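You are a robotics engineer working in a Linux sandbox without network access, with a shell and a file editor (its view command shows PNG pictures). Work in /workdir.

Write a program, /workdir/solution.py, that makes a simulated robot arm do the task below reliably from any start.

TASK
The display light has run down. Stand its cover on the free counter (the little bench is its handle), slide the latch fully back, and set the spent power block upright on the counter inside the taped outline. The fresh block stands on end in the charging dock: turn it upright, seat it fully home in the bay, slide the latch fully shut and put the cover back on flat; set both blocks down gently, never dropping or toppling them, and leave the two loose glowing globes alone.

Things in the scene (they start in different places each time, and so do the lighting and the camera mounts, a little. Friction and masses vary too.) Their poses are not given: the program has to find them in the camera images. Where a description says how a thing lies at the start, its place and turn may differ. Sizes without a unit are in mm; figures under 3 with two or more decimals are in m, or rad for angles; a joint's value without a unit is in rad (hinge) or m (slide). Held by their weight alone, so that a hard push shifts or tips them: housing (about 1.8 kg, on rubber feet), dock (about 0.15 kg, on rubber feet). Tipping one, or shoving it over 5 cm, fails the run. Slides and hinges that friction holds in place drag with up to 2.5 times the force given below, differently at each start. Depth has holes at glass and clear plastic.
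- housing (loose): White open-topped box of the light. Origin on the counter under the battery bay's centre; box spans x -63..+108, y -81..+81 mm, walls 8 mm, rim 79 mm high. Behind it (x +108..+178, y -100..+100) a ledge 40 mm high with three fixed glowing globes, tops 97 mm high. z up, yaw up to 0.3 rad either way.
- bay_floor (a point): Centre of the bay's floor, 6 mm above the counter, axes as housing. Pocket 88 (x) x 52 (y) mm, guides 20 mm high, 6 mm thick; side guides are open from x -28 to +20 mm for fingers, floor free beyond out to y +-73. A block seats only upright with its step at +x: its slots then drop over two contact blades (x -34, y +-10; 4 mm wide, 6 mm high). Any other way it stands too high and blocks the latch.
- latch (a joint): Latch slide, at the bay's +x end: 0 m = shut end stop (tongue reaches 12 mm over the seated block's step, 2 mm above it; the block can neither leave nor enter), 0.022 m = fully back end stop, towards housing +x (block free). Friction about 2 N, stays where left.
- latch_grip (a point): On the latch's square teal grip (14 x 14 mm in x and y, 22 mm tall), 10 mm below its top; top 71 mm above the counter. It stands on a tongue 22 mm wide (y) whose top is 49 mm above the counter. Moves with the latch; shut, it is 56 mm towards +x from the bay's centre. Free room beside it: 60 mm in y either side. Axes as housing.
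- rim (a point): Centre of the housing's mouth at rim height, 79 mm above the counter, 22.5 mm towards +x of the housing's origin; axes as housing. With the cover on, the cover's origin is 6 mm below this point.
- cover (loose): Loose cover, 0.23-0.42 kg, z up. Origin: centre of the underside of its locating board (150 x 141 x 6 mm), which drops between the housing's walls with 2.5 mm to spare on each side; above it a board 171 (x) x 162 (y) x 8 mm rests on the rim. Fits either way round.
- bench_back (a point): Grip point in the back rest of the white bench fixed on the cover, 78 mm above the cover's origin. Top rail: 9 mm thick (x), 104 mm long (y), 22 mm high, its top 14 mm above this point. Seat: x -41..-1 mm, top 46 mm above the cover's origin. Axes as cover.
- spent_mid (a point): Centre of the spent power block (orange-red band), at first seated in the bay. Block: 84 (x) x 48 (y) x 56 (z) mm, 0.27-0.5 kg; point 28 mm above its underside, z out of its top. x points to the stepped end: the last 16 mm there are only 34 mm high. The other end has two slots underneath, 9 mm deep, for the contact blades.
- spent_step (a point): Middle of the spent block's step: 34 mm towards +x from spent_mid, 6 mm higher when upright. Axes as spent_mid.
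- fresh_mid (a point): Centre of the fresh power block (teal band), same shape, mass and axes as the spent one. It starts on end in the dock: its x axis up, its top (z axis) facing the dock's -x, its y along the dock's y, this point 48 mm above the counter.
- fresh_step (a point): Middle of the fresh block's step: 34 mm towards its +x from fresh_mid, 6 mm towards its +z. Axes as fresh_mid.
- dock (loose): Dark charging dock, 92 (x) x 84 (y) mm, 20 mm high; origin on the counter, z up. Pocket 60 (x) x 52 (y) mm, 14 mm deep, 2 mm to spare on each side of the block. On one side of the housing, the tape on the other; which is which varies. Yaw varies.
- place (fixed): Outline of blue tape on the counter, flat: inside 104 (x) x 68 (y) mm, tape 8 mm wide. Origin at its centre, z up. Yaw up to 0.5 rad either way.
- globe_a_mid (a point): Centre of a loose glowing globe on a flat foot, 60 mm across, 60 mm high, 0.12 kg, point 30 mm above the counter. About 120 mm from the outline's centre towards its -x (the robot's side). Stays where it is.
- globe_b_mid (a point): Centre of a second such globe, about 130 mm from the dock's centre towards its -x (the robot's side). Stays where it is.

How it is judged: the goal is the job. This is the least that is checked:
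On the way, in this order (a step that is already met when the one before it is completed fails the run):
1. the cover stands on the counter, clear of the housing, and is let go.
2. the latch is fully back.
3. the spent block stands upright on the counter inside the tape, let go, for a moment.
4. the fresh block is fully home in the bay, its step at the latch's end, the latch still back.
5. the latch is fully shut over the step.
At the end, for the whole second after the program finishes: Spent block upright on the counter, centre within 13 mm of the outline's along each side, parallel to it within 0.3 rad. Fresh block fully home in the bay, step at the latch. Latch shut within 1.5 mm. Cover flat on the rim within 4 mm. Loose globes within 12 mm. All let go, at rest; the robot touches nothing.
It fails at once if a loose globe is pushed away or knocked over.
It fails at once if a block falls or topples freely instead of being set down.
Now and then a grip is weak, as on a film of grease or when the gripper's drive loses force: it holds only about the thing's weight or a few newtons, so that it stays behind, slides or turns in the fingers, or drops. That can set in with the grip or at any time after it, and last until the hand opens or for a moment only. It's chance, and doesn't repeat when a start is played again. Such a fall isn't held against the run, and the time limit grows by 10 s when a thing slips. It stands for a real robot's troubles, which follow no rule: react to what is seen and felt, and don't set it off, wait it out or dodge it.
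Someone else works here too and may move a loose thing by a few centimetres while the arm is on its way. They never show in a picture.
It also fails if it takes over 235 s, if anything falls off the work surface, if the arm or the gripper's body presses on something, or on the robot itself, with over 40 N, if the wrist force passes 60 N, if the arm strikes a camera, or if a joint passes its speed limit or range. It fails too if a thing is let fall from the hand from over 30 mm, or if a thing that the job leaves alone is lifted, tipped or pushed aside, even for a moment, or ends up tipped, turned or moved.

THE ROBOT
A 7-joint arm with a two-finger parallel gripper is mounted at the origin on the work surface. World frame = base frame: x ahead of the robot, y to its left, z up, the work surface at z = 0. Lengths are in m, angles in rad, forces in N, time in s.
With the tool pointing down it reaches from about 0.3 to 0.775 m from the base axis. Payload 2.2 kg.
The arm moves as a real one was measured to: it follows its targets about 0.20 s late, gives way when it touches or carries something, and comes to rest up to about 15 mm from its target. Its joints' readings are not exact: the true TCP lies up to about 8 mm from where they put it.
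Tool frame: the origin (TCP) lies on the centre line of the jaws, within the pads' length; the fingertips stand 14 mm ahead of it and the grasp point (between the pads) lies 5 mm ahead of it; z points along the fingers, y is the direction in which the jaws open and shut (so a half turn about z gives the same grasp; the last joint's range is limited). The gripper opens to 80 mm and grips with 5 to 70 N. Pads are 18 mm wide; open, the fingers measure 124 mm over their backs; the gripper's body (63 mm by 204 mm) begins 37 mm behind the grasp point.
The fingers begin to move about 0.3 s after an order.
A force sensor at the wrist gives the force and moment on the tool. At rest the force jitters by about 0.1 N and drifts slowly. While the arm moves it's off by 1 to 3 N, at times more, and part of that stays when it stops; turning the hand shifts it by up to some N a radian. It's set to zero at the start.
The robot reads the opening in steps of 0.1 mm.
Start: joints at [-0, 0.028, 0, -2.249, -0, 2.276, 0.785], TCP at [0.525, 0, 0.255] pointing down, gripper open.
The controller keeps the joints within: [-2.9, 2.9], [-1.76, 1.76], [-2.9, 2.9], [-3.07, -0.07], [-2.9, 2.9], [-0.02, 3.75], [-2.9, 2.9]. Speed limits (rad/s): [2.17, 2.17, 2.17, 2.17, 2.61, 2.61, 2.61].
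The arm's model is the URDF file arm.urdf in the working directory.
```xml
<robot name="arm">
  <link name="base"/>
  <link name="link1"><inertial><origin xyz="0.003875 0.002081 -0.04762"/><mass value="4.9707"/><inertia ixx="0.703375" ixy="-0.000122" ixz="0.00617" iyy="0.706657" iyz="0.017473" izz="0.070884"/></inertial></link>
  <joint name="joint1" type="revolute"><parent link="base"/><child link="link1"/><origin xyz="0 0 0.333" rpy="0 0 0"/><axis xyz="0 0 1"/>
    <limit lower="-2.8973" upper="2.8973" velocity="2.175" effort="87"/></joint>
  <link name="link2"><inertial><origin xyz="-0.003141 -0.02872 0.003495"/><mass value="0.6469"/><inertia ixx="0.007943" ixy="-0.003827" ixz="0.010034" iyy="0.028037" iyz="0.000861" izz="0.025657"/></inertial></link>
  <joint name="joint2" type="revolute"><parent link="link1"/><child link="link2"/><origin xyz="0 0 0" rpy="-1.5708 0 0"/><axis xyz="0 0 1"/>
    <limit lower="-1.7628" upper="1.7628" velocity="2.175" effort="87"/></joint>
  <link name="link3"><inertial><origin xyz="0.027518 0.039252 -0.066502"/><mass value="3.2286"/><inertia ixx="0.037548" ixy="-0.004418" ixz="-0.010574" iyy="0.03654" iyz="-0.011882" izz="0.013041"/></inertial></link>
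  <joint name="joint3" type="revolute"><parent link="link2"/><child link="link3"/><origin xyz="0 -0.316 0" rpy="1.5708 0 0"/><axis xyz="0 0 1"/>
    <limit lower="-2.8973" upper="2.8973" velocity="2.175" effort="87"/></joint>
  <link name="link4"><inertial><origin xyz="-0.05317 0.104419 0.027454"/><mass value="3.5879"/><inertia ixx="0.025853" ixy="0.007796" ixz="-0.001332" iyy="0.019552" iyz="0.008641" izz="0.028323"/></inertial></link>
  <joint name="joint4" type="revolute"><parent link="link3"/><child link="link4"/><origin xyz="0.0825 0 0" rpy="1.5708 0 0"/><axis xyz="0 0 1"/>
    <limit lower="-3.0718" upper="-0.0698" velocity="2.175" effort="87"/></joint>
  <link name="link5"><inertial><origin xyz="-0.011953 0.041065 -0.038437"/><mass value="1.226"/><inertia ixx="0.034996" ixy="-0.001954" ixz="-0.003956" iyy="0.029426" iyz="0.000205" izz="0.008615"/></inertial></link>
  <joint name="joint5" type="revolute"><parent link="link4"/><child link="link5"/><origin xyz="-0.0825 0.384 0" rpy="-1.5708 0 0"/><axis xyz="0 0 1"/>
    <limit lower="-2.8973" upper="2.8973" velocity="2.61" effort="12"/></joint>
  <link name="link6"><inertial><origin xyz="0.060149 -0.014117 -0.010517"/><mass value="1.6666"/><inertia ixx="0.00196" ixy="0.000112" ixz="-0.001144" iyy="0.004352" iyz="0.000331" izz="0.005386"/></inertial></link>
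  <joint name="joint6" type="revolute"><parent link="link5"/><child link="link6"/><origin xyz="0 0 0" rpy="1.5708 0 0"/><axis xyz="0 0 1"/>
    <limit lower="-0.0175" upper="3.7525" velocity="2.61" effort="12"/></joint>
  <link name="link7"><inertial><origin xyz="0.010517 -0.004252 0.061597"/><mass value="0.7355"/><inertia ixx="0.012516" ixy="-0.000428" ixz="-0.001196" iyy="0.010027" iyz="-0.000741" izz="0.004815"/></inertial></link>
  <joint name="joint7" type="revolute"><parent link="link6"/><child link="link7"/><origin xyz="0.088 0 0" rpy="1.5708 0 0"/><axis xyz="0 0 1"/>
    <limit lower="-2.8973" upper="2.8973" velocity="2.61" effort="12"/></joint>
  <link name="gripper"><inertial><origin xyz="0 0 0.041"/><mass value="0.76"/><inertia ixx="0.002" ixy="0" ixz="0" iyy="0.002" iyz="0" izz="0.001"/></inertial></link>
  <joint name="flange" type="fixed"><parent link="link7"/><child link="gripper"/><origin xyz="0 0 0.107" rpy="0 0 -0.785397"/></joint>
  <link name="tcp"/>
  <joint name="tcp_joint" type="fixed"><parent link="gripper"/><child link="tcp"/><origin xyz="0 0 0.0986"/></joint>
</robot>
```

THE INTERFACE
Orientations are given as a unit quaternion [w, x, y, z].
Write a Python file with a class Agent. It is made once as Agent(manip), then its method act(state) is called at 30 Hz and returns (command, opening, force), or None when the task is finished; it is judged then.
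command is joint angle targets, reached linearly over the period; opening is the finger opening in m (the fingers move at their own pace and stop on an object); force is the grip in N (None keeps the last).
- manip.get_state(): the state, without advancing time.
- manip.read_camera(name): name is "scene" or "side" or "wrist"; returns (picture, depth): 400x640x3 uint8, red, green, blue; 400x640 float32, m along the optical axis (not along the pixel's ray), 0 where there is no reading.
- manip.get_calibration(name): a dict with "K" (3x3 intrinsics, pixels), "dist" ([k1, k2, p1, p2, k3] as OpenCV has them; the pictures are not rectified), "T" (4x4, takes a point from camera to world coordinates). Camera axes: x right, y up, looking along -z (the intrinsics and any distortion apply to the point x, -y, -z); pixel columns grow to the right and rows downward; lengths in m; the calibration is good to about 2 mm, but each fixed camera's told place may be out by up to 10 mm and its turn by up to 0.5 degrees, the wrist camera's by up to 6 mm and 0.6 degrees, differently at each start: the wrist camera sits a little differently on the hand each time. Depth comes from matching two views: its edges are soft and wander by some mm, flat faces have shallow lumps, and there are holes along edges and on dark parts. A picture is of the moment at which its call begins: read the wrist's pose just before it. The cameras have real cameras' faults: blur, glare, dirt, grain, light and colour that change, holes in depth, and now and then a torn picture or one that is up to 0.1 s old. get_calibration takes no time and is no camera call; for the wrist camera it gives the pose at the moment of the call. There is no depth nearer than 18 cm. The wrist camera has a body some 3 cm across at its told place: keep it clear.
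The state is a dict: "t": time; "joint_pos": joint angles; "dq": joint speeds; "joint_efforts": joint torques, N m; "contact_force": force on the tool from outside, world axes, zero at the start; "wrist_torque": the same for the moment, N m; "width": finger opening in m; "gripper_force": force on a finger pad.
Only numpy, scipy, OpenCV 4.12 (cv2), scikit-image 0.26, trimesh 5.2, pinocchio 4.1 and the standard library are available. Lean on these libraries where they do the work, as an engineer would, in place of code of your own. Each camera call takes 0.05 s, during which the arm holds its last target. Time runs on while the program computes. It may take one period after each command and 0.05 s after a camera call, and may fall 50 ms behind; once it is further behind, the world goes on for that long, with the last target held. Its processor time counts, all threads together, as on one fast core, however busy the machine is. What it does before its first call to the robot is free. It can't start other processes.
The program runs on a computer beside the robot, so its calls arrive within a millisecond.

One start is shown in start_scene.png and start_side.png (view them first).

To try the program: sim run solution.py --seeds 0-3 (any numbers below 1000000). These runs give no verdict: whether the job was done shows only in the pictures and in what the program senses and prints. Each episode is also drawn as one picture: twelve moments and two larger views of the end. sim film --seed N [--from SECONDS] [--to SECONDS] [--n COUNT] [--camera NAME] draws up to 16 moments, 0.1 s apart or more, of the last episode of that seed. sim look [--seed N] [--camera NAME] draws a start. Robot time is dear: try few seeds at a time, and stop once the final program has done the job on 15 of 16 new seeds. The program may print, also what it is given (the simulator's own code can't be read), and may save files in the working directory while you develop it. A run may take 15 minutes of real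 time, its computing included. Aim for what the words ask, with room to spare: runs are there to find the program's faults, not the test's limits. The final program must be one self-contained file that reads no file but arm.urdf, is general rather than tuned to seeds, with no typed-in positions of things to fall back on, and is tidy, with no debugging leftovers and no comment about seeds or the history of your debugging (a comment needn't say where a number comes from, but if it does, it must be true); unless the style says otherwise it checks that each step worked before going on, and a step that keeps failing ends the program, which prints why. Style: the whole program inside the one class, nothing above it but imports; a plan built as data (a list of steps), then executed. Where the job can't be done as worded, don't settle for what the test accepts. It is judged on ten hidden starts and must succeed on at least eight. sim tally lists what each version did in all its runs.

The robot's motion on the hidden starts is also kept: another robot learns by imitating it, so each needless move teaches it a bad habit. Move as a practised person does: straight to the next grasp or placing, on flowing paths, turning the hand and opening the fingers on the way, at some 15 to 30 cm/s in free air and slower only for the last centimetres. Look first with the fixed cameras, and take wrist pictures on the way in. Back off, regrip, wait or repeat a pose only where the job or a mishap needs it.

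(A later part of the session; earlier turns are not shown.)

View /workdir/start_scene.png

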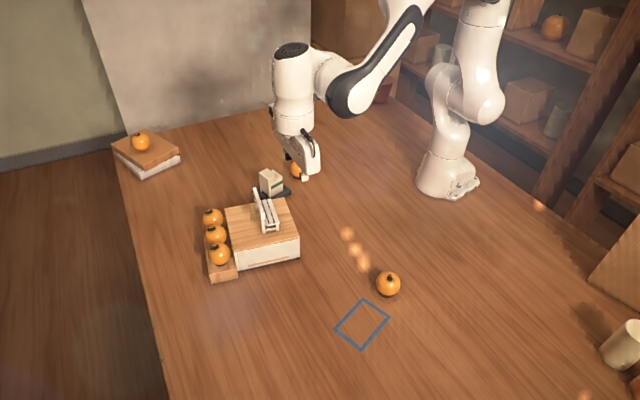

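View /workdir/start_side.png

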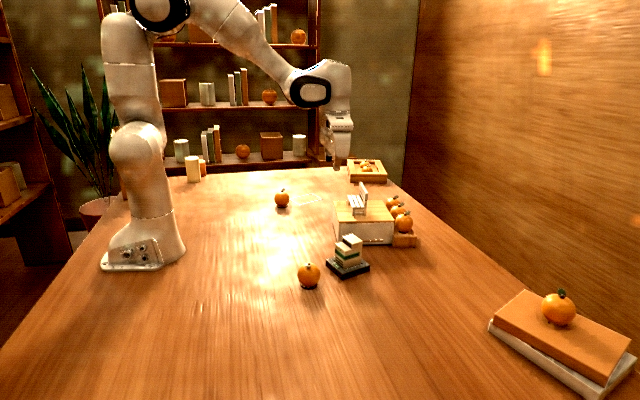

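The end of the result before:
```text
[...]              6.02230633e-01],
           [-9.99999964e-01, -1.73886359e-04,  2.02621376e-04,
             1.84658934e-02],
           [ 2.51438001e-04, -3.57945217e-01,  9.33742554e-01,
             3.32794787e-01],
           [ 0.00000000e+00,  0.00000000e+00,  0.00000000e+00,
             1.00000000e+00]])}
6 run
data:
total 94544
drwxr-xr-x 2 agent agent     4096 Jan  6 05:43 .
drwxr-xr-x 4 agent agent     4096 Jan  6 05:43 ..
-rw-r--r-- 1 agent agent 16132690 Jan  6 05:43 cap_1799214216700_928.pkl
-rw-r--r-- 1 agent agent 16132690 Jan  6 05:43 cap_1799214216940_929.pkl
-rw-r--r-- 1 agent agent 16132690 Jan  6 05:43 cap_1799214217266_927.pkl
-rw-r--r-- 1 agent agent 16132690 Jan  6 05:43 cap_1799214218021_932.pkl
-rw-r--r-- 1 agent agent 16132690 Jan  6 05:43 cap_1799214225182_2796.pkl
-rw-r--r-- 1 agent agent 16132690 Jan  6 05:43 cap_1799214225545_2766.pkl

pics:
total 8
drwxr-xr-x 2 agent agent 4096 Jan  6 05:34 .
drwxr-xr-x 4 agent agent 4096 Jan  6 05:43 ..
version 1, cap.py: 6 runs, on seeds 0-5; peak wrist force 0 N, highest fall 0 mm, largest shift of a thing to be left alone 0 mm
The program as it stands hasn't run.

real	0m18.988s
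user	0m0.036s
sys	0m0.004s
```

```bash
cd /workdir; cat > v.py <<'E'
import pickle,glob,numpy as np,cv2,os
xs=[.83860,.84313,.85663,.85716,.85430,.84684]
for f in glob.glob('data/cap_*'):
    d=pickle.load(open(f,'rb')); i=int(np.argmin(abs(np.array(xs)-d['scene'][0][0]['T'][0,3]))); os.rename(f,'data/s%d.pkl'%i)
rows=[]
for i in range(6):
    d=pickle.load(open('data/s%d.pkl'%i,'rb'))
    rows.append(np.hstack([d[c][0][1] for c in ('scene','side','wrist')]))
cv2.imwrite('a.png',np.vstack(rows[:3])[...,::-1]);cv2.imwrite('b.png',np.vstack(rows[3:])[...,::-1])
def cloud(cal,dep):
    v,u=np.mgrid[:400,:640]
    p=cv2.undistortPoints(np.stack([u,v],-1).reshape(-1,1,2).astype(np.float32),cal['K'],cal['dist']).reshape(400,640,2)
    P=np.dstack([p[...,0],-p[...,1],-np.ones((400,640))])*dep[...,None]
    return P@cal['T'][:3,:3].T+cal['T'][:3,3]
rows=[]
for i in range(2):
    d=pickle.load(open('data/s%d.pkl'%i,'rb'));r=[];r2=[]
    for c in ('scene','side','wrist'):
        cal,im,dep=d[c][0];P=cloud(cal,dep)
        h=cv2.applyColorMap(np.clip((P[...,2]+.02)/.2*255,0,255).astype(np.uint8),cv2.COLORMAP_TURBO);h[dep==0]=0
        r.append(h)
        top=np.zeros((500,640,3),np.uint8);m=(dep>0)&(P[...,2]<.2)&(P[...,2]>-.03);Q=P[m];o=np.argsort(Q[:,2]);Q=Q[o];C=im[m][o]
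        uu=(320-Q[:,1]*450).astype(int);vv=(450-Q[:,0]*450).astype(int);k=(uu>=0)&(uu<640)&(vv>=0)&(vv<500)
        top[vv[k],uu[k]]=C[k][:,::-1];r2.append(top)
    rows+= [np.hstack(r),np.hstack(r2)]
cv2.imwrite('c.png',np.vstack(rows))
E
python v.py
```

View /workdir/a.png

View /workdir/b.png

View /workdir/c.png

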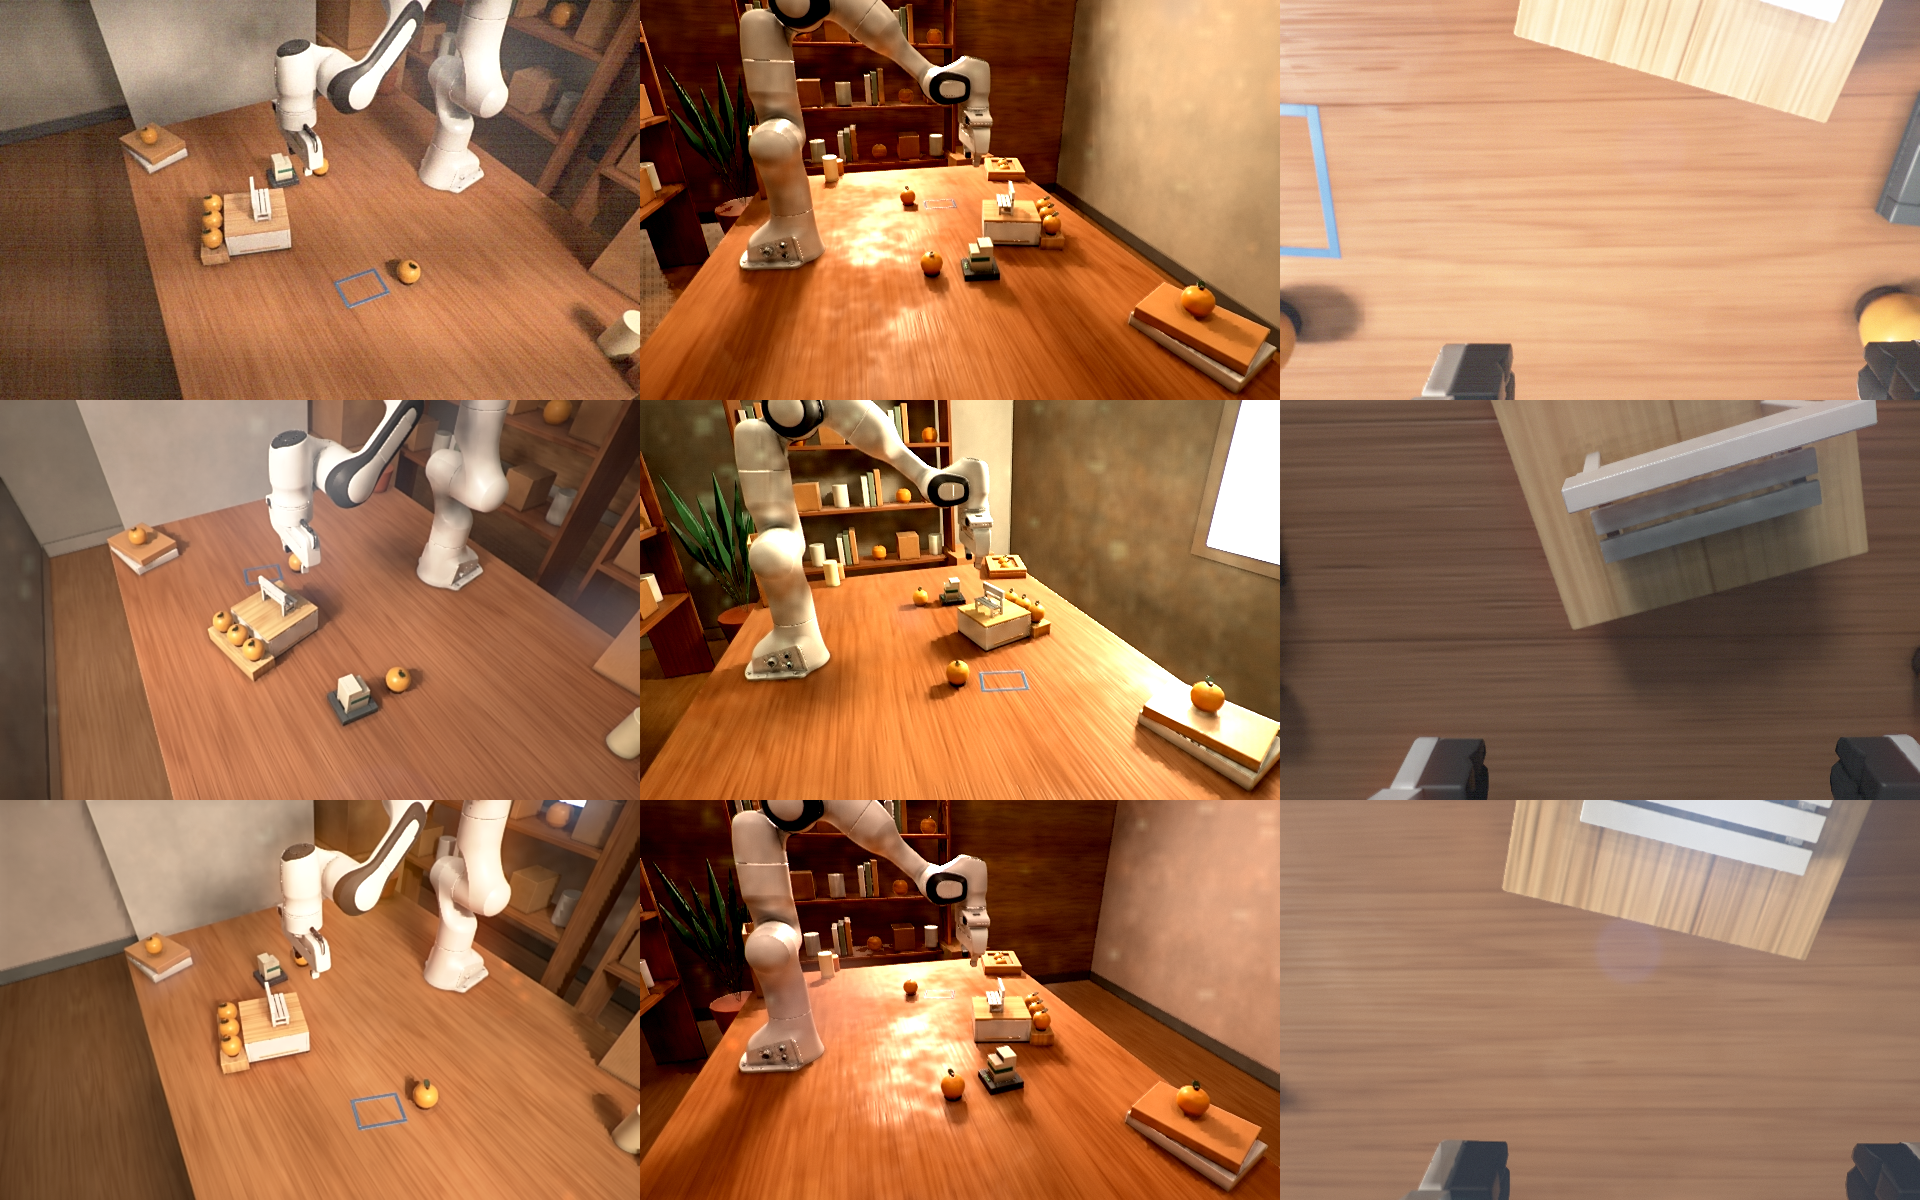

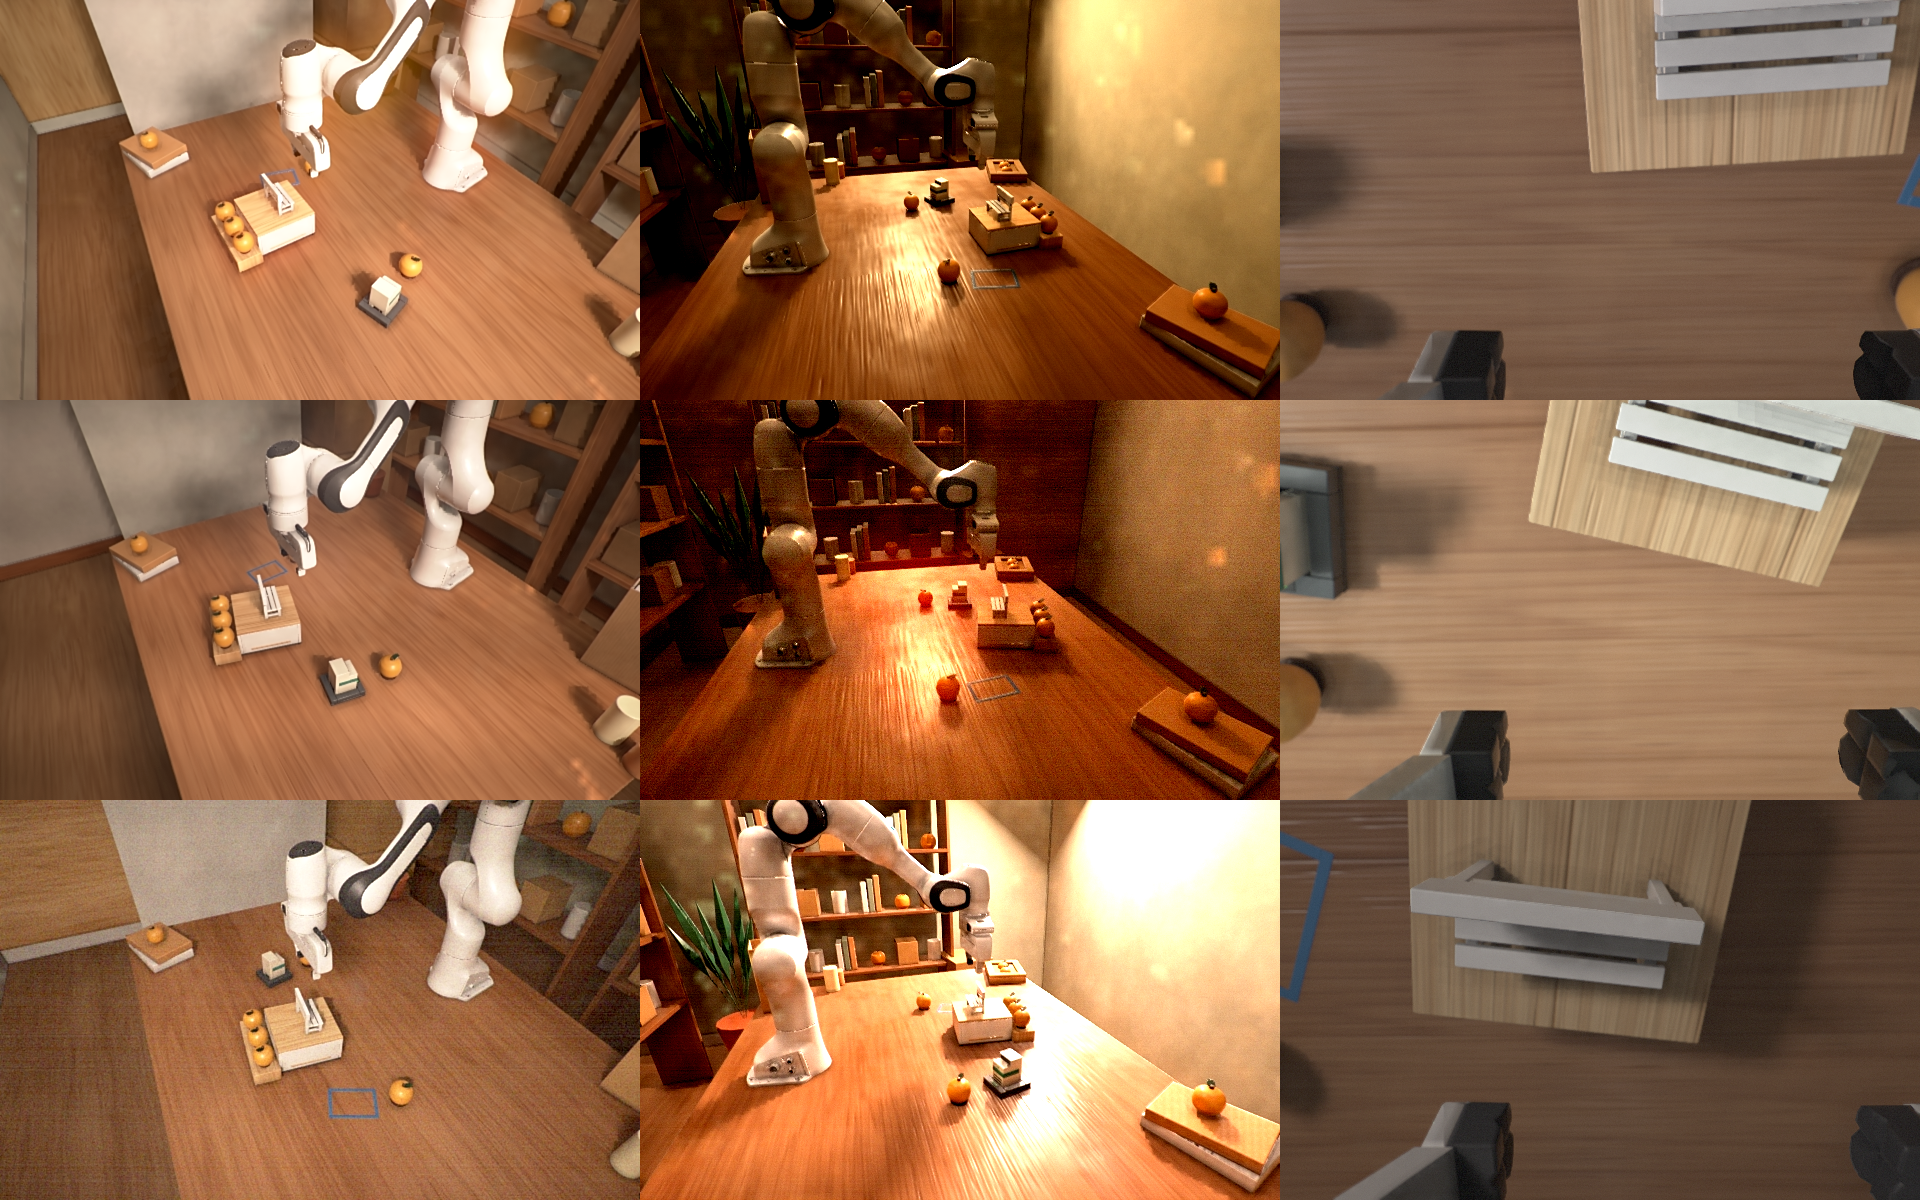

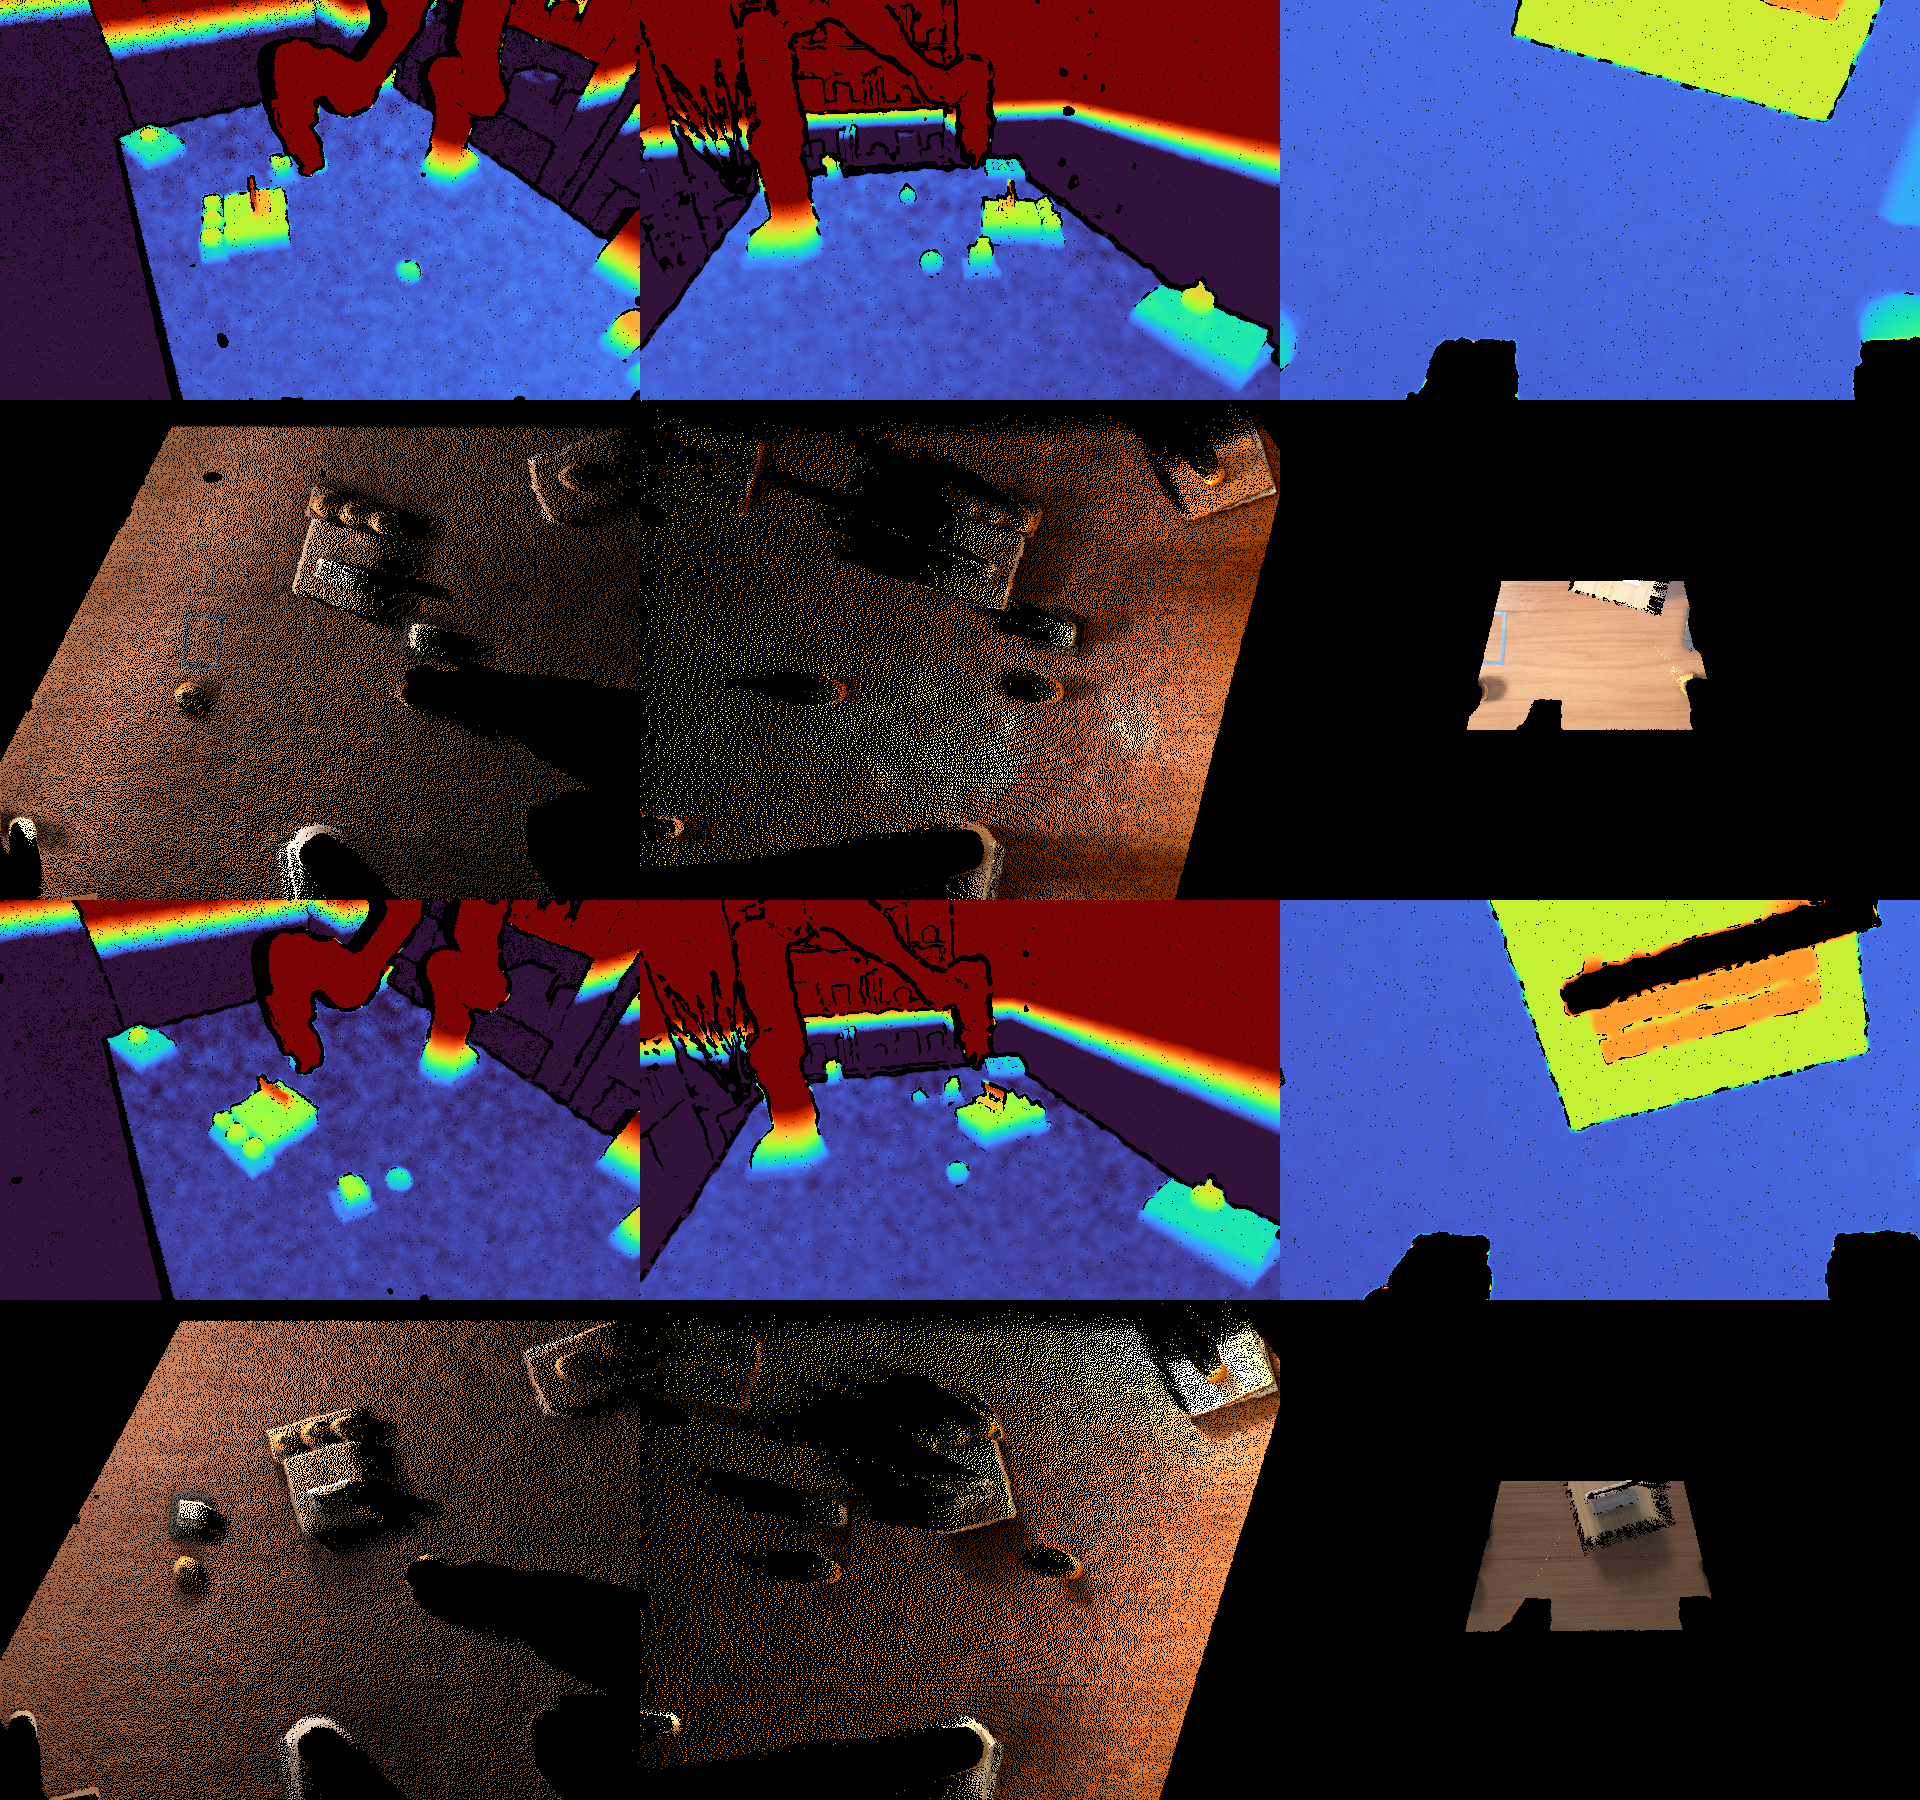

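```bash
cd /workdir; cat > dyn.py <<'E'
import numpy as np, pickle, time, os, pinocchio as pin
from scipy.spatial.transform import Rotation as Ro
class Agent:
    def __init__(s,m):
        s.m=m; s.M=pin.buildModelFromUrdf('arm.urdf'); s.D=s.M.createData(); s.f=s.M.getFrameId('tcp'); s.g=None; s.log=[]; s.pics=[]
    def fk(s,q):
        pin.framesForwardKinematics(s.M,s.D,q); return s.D.oMf[s.f].homogeneous.copy()
    def ik(s,T,q):
        for _ in range(5):
            C=s.fk(q); e=np.r_[T[:3,3]-C[:3,3],pin.log3(T[:3,:3]@C[:3,:3].T)]
            J=pin.computeFrameJacobian(s.M,s.D,q,s.f,pin.LOCAL_WORLD_ALIGNED); q=q+np.linalg.pinv(J)@e
        return q
    def go(s,p,yaw,tilt,dur,wait=1.,pic=True):
        A=s.fk(s.q); R=Ro.from_euler('ZYX',[yaw,-tilt,np.pi]).as_matrix(); w=pin.log3(R@A[:3,:3].T); n=int(dur*30)
        for i in range(1,n+1):
            u=i/n; u=u**3*(10-15*u+6*u*u); T=np.eye(4); T[:3,:3]=pin.exp3(w*u)@A[:3,:3]; T[:3,3]=A[:3,3]+(np.array(p)-A[:3,3])*u
            s.q=s.ik(T,s.q); yield
        for i in range(int(wait*30)): yield
        if pic: s.pics.append((s.m.get_state(),s.m.get_calibration('wrist'))+tuple(s.m.read_camera('wrist')))
    def run(s):
        yield from s.go([.62,0,.30],1.8,0,2)
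        yield from s.go([.62,0,.21],1.8,0,1)
        yield from s.go([.50,.28,.18],.1,.9,2.5)
        yield from s.go([.53,.28,.13],.1,.9,1)
        yield from s.go([.56,.28,.20],.1,0,2)
        yield from s.go([.40,0,.20],0,0,1.5)
        for d in np.eye(3):
            yield from s.go(np.array([.40,0,.20])+.03*d,0,0,2,.3,False)
            yield from s.go([.40,0,.20],0,0,2,.3,False)
        yield from s.go([.56,-.25,.22],0,0,1.5)
        for d in np.eye(3)[:2]:
          for sg in (1,-1):
            yield from s.go(np.array([.56,-.25,.22])+.03*d*sg,0,0,.6,.5)
            yield from s.go([.56,-.25,.22],0,0,.6,.5)
    def act(s,st):
        if s.g is None: s.q=st['joint_pos'].copy(); s.g=s.run()
        try: next(s.g)
        except StopIteration:
            pickle.dump((s.log,s.pics),open('data/dyn.pkl','wb')); return None
        s.log.append((st,s.q.copy())); return s.q,.08,20
E
time sim run dyn.py --seeds 1
cat > plot.py <<'E'
import numpy as np,cv2
def plot(panels,fn,W=1800,H=190):
    out=[];cols=[(0,0,220),(0,150,0),(220,0,0),(0,0,0),(200,0,200),(0,160,200),(150,150,0)]
    for name,t,Y in panels:
        Y=np.asarray(Y).reshape(len(t),-1);im=np.full((H,W,3),255,np.uint8);lo,hi=Y.min(),Y.max()+1e-9
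        X=lambda t:(60+(t-t0)/(t1-t0)*(W-70));t0,t1=t[0],t[-1];Z=lambda y:H-15-(y-lo)/(hi-lo)*(H-30)
        for k in range(int(np.ceil(t0)),int(t1)+1,1 if t1-t0<50 else 2):
            cv2.line(im,(int(X(k)),0),(int(X(k)),H),(230,230,230));cv2.putText(im,str(k),(int(X(k)),H-2),0,.35,(0,0,0))
        for y in np.linspace(lo,hi,5):
            cv2.line(im,(60,int(Z(y))),(W,int(Z(y))),(230,230,230));cv2.putText(im,'%.3g'%y,(0,int(Z(y))+4),0,.4,(0,0,0))
        if lo<0<hi: cv2.line(im,(60,int(Z(0))),(W,int(Z(0))),(150,150,150))
        for j in range(Y.shape[1]): cv2.polylines(im,[np.c_[X(t),Z(Y[:,j])].astype(np.int32)],False,cols[j%7],1,cv2.LINE_AA)
        cv2.putText(im,name,(70,12),0,.5,(0,0,0));out.append(im)
    cv2.imwrite(fn,np.vstack(out))
E
cat > v2.py <<'E'
import pickle,numpy as np,cv2,dyn
from plot import plot
log,pics=pickle.load(open('data/dyn.pkl','rb'));A=dyn.Agent(None)
t=np.array([s['t'] for s,_ in log]);q=np.array([s['joint_pos'] for s,_ in log]);c=np.array([c for _,c in log])
P=np.array([A.fk(x)[:3,3] for x in q]);C=np.array([A.fk(x)[:3,3] for x in c])
plot([('cmd',t,C),('err mm',t,np.clip((C-P)*1e3,-20,20)),('qerr',t,np.clip(c-q,-.05,.05)),('F',t,[s['contact_force'] for s,_ in log]),('M',t,[s['wrist_torque'] for s,_ in log])],'a.png',H=240)
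cv2.imwrite('b.png',np.vstack([np.hstack([p[2] for p in pics[i:i+3]]) for i in (0,3,6)])[...,::-1])
E
python v2.py
```

View /workdir/a.png

View /workdir/b.png

```text
seed 1: stopped at 33.23 s: joint 6 passed its speed limit (33.23 s)
  peaks (forces smoothed over 0.04 s; joint_speed as a share of its limit): {'wrist_N': 51.76, 'joint_speed': 1.1}
seed 1 drawn, picture: /workdir/pics/film_7_1.png
1 run

real	0m32.220s
user	0m0.044s
sys	0m0.008s
Traceback (most recent call last):
  File "/workdir/v2.py", line 3, in <module>
    log,pics=pickle.load(open('data/dyn.pkl','rb'));A=dyn.Agent(None)
                         ~~~~^^^^^^^^^^^^^^^^^^^^^
FileNotFoundError: [Errno 2] No such file or directory: 'data/dyn.pkl'
```

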